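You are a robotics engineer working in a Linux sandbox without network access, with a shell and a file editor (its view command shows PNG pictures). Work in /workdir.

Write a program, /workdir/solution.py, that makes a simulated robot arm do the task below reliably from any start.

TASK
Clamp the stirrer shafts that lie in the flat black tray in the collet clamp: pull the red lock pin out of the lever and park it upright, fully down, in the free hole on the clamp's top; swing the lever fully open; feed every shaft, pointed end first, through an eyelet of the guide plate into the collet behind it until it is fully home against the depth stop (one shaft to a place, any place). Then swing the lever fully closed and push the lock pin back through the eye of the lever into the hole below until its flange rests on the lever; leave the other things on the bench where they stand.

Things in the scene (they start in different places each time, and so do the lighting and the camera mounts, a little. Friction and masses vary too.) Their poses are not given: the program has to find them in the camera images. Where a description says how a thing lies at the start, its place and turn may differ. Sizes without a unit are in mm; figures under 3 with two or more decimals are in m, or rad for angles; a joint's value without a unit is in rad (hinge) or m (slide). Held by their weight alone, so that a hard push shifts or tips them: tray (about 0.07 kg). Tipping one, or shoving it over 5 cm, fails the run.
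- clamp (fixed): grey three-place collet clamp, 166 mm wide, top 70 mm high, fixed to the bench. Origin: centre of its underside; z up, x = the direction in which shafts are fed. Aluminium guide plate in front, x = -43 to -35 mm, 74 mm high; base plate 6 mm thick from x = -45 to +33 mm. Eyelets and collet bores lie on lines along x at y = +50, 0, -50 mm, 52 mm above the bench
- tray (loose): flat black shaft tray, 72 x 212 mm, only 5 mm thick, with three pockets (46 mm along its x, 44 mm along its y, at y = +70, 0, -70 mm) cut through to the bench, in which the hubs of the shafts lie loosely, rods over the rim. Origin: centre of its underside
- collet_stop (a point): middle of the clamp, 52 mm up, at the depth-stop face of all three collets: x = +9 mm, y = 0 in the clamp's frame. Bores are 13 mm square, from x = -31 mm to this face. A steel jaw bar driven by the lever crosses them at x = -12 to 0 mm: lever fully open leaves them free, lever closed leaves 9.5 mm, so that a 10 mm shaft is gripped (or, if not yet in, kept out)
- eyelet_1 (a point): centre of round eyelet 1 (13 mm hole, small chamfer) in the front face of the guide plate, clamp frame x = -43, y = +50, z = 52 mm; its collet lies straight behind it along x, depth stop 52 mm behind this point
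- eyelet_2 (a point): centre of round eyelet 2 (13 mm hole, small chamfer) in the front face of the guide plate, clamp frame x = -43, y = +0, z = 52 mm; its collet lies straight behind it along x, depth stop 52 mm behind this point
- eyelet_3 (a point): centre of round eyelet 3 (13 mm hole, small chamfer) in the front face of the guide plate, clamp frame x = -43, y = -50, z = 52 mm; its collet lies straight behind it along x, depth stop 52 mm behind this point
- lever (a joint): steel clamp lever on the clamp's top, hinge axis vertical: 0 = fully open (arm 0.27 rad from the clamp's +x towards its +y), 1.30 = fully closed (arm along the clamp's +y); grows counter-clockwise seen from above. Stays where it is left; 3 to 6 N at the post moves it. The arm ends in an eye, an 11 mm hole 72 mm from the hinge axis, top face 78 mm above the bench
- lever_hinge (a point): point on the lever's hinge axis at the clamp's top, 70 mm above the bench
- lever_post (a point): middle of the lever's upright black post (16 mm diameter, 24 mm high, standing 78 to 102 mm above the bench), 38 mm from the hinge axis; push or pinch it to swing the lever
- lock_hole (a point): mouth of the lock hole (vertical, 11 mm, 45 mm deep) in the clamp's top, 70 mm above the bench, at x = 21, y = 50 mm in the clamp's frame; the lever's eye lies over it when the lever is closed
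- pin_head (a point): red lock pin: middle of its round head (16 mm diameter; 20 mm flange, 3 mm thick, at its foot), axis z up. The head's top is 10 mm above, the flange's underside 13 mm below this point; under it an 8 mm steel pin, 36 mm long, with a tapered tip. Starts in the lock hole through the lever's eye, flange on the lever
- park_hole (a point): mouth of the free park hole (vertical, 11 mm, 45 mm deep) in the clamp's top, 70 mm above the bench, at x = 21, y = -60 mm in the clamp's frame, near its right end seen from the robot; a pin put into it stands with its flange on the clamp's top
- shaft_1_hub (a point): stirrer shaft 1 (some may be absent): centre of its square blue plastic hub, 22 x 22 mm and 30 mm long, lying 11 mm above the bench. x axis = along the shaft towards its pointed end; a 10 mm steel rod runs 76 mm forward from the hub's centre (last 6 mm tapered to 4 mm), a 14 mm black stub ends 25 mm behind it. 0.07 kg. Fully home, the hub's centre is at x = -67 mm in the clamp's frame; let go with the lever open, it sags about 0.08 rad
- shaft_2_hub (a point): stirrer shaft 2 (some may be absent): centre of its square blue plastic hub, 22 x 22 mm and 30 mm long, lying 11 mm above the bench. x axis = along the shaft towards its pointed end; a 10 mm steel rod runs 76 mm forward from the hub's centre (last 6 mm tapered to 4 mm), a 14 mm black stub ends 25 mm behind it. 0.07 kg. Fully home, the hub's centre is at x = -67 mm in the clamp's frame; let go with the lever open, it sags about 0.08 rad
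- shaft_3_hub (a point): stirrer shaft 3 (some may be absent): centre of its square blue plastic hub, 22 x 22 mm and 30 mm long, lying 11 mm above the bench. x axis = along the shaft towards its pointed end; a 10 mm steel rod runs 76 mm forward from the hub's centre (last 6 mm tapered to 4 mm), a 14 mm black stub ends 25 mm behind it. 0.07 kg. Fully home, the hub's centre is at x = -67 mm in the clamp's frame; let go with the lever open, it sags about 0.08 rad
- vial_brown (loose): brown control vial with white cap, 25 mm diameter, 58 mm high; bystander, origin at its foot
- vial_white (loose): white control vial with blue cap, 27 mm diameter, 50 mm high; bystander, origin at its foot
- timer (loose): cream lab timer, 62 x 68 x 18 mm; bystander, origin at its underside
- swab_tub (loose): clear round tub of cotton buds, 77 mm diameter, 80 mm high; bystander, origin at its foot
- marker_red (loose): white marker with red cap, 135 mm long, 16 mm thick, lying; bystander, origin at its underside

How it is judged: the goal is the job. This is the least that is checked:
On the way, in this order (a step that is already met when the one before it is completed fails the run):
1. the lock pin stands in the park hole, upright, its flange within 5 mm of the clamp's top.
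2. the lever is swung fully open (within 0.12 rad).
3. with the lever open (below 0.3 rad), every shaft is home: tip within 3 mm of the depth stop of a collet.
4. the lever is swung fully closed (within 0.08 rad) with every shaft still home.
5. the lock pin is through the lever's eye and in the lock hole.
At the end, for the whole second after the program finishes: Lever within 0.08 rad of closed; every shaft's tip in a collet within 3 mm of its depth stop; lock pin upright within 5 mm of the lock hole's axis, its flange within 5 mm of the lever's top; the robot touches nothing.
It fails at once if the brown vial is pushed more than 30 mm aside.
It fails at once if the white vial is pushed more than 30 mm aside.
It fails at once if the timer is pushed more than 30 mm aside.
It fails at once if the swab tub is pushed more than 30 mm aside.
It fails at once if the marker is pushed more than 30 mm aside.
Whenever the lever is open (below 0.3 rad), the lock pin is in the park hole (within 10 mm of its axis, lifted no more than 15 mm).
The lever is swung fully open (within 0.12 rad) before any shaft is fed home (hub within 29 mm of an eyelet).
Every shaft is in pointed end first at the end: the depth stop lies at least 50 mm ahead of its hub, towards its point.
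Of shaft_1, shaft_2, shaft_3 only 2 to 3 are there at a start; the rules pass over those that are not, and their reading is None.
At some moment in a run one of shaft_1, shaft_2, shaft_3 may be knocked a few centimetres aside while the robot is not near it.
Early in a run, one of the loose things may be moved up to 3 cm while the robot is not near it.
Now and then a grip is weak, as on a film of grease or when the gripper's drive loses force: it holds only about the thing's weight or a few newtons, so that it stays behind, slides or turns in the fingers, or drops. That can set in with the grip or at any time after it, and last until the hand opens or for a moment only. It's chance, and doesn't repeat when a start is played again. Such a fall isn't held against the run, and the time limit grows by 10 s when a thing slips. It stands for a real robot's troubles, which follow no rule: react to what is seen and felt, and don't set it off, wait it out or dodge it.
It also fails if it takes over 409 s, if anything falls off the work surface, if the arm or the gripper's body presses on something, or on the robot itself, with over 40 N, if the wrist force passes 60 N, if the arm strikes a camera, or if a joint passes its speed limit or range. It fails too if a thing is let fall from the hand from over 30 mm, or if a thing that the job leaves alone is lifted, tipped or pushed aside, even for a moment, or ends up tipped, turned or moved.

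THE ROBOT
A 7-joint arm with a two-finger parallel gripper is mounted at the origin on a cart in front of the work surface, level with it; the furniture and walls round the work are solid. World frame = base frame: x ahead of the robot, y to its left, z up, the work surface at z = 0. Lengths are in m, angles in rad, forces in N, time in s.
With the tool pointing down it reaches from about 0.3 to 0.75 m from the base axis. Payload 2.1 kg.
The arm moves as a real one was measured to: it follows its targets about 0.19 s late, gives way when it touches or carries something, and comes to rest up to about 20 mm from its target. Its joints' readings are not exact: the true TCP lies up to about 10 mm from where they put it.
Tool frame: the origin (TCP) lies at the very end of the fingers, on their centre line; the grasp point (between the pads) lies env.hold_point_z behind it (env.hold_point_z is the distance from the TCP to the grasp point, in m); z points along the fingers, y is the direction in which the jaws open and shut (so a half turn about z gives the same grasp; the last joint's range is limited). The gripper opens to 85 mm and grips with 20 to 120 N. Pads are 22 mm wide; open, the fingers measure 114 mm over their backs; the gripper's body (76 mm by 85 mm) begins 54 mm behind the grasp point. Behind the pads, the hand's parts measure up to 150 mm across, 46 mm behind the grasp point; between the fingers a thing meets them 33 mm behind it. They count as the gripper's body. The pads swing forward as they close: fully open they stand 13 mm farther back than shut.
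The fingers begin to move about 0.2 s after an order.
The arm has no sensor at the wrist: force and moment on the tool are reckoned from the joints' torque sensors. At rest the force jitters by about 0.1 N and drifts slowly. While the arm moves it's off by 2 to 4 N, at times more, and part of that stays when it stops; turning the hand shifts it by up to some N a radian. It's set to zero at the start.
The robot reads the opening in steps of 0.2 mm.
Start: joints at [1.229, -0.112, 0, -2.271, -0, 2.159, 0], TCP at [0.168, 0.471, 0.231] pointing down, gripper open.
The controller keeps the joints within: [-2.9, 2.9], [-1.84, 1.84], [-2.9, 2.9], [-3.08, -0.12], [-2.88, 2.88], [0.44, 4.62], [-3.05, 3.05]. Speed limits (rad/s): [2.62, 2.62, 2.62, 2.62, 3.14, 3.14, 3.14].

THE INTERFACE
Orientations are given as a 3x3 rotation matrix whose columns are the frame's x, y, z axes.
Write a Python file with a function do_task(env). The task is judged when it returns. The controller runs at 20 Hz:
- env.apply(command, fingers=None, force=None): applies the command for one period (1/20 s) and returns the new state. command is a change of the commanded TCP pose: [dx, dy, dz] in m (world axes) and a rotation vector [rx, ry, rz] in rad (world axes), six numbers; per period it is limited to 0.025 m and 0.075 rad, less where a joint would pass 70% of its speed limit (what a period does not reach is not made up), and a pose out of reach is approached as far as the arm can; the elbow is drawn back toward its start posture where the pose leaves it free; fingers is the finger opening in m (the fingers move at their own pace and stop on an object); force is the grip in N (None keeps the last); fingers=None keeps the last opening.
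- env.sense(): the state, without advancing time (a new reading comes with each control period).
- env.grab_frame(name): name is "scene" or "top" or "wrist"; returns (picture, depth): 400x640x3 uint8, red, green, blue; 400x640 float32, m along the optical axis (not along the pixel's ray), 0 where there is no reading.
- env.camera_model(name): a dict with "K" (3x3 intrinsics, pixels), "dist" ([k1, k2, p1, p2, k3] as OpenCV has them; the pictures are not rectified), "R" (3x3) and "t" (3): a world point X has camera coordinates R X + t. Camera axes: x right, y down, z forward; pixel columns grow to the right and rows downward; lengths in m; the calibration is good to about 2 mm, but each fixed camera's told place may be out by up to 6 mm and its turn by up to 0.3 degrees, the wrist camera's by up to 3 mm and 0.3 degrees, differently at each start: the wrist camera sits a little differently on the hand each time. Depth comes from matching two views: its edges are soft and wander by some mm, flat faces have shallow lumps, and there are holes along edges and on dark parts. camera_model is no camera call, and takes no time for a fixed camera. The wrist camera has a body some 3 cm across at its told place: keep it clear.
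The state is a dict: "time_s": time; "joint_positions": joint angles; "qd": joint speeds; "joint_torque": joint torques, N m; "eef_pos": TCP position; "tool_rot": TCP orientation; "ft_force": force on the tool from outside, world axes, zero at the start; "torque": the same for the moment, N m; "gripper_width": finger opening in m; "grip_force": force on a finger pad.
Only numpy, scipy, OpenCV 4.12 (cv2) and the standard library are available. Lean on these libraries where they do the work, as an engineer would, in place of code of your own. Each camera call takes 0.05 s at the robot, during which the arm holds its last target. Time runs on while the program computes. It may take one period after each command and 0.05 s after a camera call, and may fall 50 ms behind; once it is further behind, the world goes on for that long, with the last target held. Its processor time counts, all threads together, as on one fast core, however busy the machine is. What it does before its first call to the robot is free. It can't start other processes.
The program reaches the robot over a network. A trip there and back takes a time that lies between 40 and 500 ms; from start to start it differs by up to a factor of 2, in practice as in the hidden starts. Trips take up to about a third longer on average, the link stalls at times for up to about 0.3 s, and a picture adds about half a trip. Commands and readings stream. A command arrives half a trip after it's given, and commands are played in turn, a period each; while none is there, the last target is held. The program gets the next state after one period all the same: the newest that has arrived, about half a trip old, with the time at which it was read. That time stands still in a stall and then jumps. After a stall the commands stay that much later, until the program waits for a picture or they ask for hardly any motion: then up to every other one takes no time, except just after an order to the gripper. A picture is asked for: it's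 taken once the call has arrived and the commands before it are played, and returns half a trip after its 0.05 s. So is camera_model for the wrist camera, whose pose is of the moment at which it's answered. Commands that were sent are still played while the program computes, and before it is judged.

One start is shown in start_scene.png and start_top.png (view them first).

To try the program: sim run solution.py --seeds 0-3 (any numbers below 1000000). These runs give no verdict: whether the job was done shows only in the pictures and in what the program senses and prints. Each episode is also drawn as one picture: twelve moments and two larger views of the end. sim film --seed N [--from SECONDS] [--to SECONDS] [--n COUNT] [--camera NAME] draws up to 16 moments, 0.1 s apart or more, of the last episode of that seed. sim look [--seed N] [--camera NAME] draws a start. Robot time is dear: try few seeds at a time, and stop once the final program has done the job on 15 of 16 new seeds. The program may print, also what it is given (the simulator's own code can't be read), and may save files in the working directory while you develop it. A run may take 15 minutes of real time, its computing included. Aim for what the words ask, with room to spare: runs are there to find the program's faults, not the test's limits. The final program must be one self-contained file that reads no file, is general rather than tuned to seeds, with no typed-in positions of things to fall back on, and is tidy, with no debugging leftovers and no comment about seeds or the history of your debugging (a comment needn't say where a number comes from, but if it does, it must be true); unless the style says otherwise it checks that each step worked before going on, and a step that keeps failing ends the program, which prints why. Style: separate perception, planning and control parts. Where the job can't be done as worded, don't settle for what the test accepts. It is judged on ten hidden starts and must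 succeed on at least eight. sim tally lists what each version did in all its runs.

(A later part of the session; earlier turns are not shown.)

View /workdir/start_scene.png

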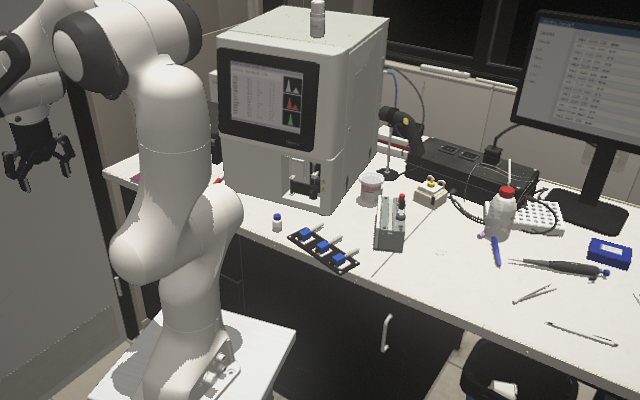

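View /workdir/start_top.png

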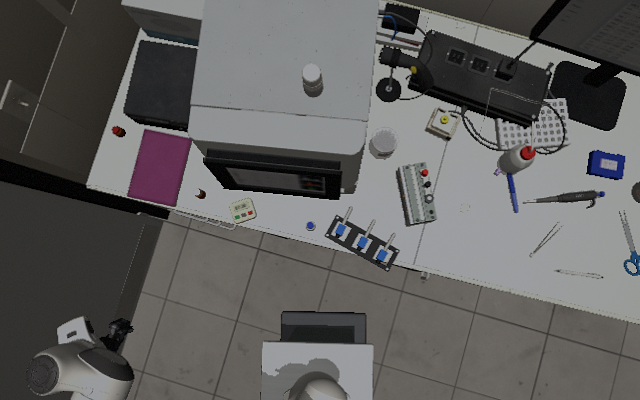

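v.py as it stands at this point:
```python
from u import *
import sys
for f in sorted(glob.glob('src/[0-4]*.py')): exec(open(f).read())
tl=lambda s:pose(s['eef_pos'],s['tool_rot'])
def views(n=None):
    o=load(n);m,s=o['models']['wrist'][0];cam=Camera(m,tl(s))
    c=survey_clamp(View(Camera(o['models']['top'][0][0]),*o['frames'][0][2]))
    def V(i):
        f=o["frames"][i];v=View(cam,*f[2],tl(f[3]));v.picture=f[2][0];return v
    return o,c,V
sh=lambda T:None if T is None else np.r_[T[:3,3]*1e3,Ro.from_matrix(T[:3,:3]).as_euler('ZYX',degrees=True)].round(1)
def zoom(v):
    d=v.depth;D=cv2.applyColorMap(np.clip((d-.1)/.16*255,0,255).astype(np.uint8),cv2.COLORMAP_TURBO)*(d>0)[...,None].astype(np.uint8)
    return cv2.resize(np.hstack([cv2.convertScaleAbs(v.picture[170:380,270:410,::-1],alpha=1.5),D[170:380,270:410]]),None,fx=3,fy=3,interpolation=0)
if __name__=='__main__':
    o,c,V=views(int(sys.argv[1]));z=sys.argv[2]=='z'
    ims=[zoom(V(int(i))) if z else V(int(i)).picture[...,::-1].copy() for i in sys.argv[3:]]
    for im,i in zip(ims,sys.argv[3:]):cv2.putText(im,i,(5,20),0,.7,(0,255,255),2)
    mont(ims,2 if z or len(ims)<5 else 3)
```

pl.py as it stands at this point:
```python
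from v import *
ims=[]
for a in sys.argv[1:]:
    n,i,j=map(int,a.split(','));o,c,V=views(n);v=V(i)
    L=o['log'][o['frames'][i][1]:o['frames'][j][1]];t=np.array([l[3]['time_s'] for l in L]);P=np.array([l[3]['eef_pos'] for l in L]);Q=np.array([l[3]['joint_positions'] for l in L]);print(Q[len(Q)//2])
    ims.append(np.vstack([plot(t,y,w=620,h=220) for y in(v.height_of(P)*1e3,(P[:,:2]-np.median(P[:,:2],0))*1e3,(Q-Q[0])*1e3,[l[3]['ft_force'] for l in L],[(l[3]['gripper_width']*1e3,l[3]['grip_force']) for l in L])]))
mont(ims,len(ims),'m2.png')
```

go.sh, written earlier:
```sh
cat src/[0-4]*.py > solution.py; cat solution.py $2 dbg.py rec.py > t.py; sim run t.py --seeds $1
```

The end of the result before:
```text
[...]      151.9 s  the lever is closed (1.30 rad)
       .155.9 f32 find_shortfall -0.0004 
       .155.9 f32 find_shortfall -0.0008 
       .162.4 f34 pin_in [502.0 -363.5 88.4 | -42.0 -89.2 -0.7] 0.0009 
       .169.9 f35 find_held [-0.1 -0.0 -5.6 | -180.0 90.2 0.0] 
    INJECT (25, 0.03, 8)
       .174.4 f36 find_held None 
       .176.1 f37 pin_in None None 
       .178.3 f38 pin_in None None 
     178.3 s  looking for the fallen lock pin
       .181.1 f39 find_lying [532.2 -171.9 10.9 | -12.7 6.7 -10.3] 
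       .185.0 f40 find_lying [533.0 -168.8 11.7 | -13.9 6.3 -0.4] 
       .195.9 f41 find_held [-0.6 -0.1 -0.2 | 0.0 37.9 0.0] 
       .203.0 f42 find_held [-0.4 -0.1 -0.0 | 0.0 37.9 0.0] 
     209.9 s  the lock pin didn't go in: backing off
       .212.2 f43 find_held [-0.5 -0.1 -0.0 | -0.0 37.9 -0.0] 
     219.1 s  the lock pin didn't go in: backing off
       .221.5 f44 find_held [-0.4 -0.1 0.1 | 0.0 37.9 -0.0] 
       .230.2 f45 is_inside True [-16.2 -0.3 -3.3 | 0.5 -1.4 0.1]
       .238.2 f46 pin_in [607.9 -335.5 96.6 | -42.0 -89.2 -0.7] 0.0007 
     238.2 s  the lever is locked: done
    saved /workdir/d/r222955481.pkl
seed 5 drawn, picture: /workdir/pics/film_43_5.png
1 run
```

```bash
cd /workdir; cat > piv.py <<'E'

def _run2(s):
    s.swing_to_bench(); s.locate_top(); s.locate_front()
    for lean,extra in((40,0),(40,1)):
        hint=min(s.hubs,key=lambda h:norm(h-s.top[:3,3]))
        grip,lay=s.pick_lying(Shaft,hint,[(lean,)])
        T=s.front@hand_pose([-.15,-.01,.1],0.4)
        s.arm.move(shifted(s.arm.reference,.06*Z)); s.arm.move(T)
        if extra:
            for w in np.arange(.0218,.0222,.00004):
                s.arm.set_fingers(w,20); s.arm.dwell(.3); s.arm.set_fingers(0,20)
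                g=find_held(s.look(),Shaft,s.top,grip)
                if g is None or slipped(grip,g,.004,.2): break
            s.arm.set_fingers(0,70)
        s.lay_down(Shaft,pose(-.004*Z,DOWN),s.planner.resting_place(s.arm.tool@grip,lay,s.lying))
        s.hubs=[s.arm.tool[:3,3]]
    s.search(Shaft,s.hubs[0])
Job.run=_run2
E
sh go.sh 8 piv.py
```

```text
seed 8: stopped at 63.71 s: the program stopped with an error, or used up its computing time (63.71 s, 0.43 s of it while the program computed)
  peaks (forces smoothed over 0.04 s; joint_speed as a share of its limit): {'wrist_N': 11.38, 'joint_speed': 0.71}
  printed:
    Traceback (most recent call last):
      File "/workdir/t.py", line 1306, in do_task
        try: _inner(r)
             ~~~~~~^^^
      File "/workdir/t.py", line 1250, in do_task
        Job(env).run()
        ~~~~~~~~~~~~^^
      File "/workdir/t.py", line 1288, in _r
        def _r(s): _J.append(s); _run(s)
                                 ~~~~^^^
      File "/workdir/t.py", line 1264, in _run2
        g=find_held(s.look(),Shaft,s.top,grip)
      File "/workdir/t.py", line 1281, in g
        r=fn(*a,**k)
      File "/workdir/t.py", line 500, in find_held
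        local, side, expected_axis = view.points_in(tool), -tool[:3, 1], (tool @ expected)[:3, 0]
                                                                          ~~~~~^~~~~~~~~~
    ValueError: matmul: Input operand 1 does not have enough dimensions (has 0, gufunc core with signature (n?,k),(k,m?)->(n?,m?) requires 1)
       .12.0 f2 find_clamp_by_eyelets [571.9 -349.9 7.6 | -63.4 0.8 0.3] 
       .14.8 f3 find_lying [464.8 -104.3 16.6 | -36.4 -0.8 2.5] [429.8 -158.0 16.6 | -28.6 -0.8 1.3] 
       .17.6 f4 find_lying [461.2 -100.8 16.5 | -36.5 -1.3 0.8] [426.8 -154.9 15.8 | -28.1 -1.4 1.9] 
       .28.6 f5 find_held [-1.1 1.4 1.8 | 0.0 32.9 0.0] 
      31.1 s  laying the shaft down to grip it afresh
       .34.2 f6 find_held [-1.0 1.3 2.0 | -0.0 32.9 -0.0] 
       .42.8 f7 find_lying [420.7 -137.1 21.4 | -37.0 0.7 0.8] [464.3 -103.0 17.2 | -36.1 -0.9 2.9] 
       .48.0 f8 find_lying [418.2 -60.7 14.2 | -119.6 -179.3 1.7] [462.4 -92.4 14.4 | -41.7 -1.9 2.2] 
      56.7 s  the shaft slipped or stayed behind: gripping it afresh
    saved /workdir/d/r223105168.pkl
seed 8 drawn, picture: /workdir/pics/film_44_8.png
1 run
```

```bash
cd /workdir; python3 v.py 223105168 f 4 5 6 7 8 9; python3 pl.py 223105168,4,5 223105168,6,7 223105168,7,8
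```

View /workdir/m.png

View /workdir/m2.png

```text
[-0.883   0.1527  0.4379 -2.5844 -2.3536  2.9665  2.3351]
[-0.3567  0.1337  0.0217 -2.6215 -0.1145  2.8565  0.2357]
[-0.2505 -0.3868 -0.024  -2.6307 -0.0391  2.2917  0.0073]
```

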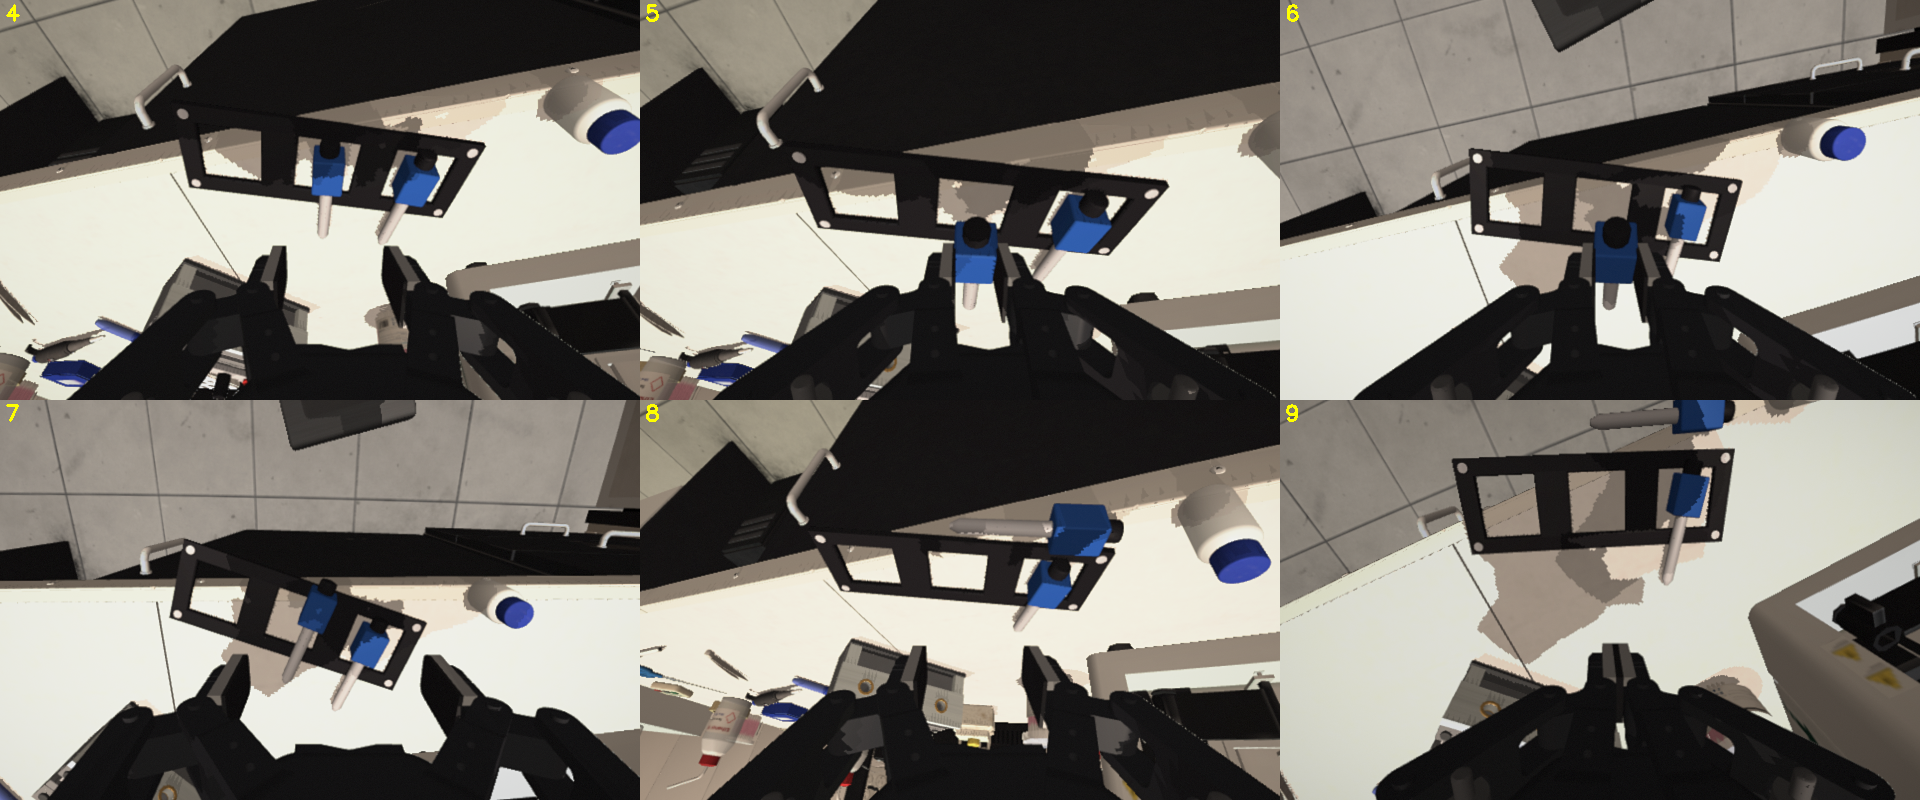

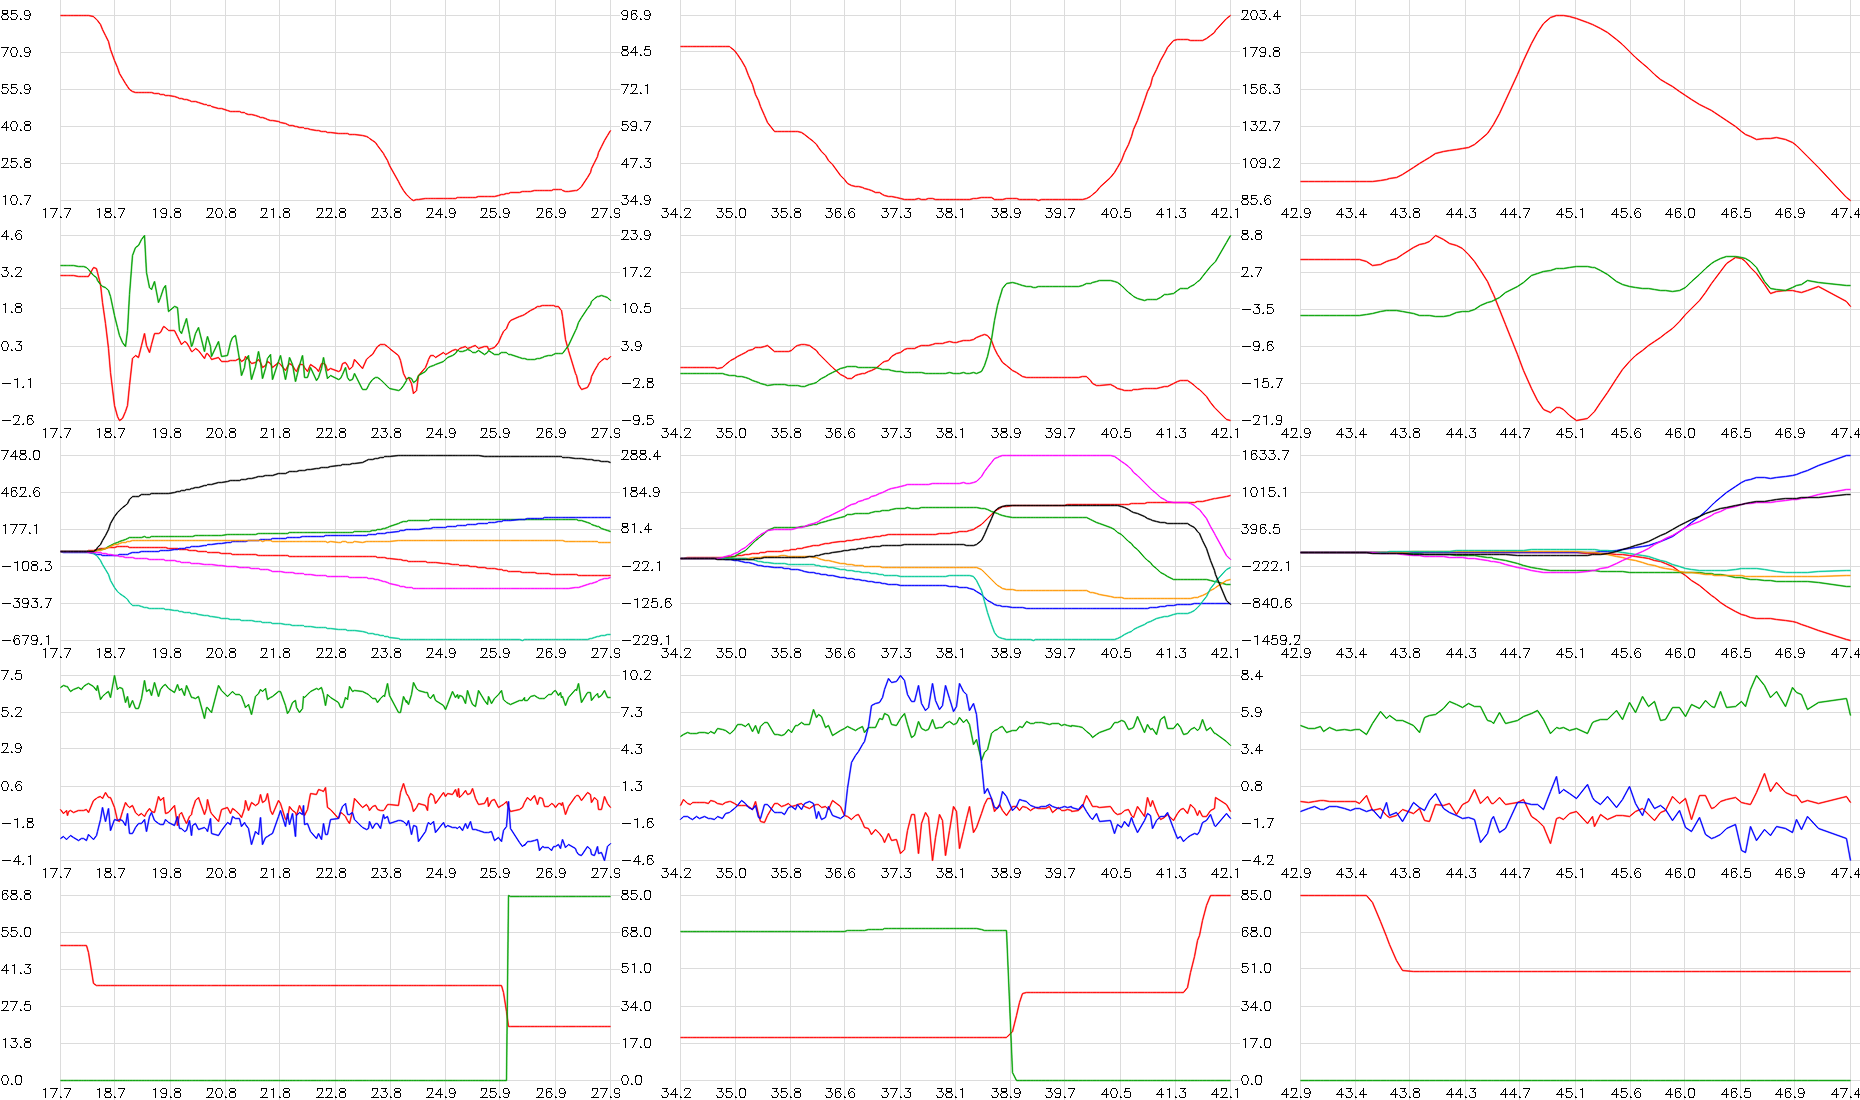

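```bash
cd /workdir; cat > a8.py <<'E'
from v import *
def sig(q):
    f=joint_frames(q);return np.linalg.svd(jacobian(f,transform(f[-1],TOOL_LENGTH*Z)))[1][-1]
for p in((.486,-.06,.01),(.486,-.06,.06),(.44,-.06,.06),(.36,-.2,.06),(.36,-.2,.01),(.45,-.06,.12)):
    print(p,['%d:%.3f/%.2f'%(l,sig(q),q[5]) for l in(0,8,12,18,25,35,45) if (q:=solve_joints(hand_pose(p,-.4,np.radians(l)))) is not None])
ims=[]
for n in(219136312,220562752,220735223,222955481,223105168):
    L=load(n)['log'];t=np.array([l[3]['time_s'] for l in L]);c=np.cumsum([l[0][:3] for l in L],0)+L[0][3]['eef_pos']
    e=c[:-12]-np.array([l[3]['eef_pos'] for l in L])[12:]
    from scipy.ndimage import median_filter
    ims+=[plot(t,[1e3*sig(l[3]['joint_positions']) for l in L],str(n),h=150),plot(t[12:],median_filter(e,(40,1))*1e3,h=170)]
mont(ims,1,'m2.png')
E
python3 a8.py
```

View /workdir/m2.png

```text
(0.486, -0.06, 0.01) ['0:0.223/2.73', '8:0.157/2.95', '12:0.105/3.05', '18:0.094/3.24', '25:0.088/3.48', '35:0.140/3.80', '45:0.166/4.12']
(0.486, -0.06, 0.06) ['0:0.222/2.61', '8:0.181/2.82', '12:0.129/2.92', '18:0.063/3.05', '25:0.017/3.30', '35:0.096/3.68', '45:0.141/4.01']
(0.44, -0.06, 0.06) ['0:0.224/2.66', '8:0.155/2.87', '12:0.097/2.97', '18:0.043/3.09', '25:0.026/3.42', '35:0.102/3.76', '45:0.131/4.12']
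(0.36, -0.2, 0.06) ['0:0.211/2.69', '8:0.148/2.90', '12:0.089/3.02', '18:0.019/3.17', '25:0.062/3.46']
(0.36, -0.2, 0.01) ['0:0.198/2.84', '8:0.089/3.07', '12:0.040/3.18', '18:0.084/3.40', '25:0.129/3.65', '35:0.140/4.04', '45:0.147/4.42']
(0.45, -0.06, 0.12) ['0:0.223/2.48', '8:0.214/2.68', '12:0.184/2.77', '18:0.115/2.92', '25:0.049/3.06', '35:0.044/3.54', '45:0.112/3.95']
```

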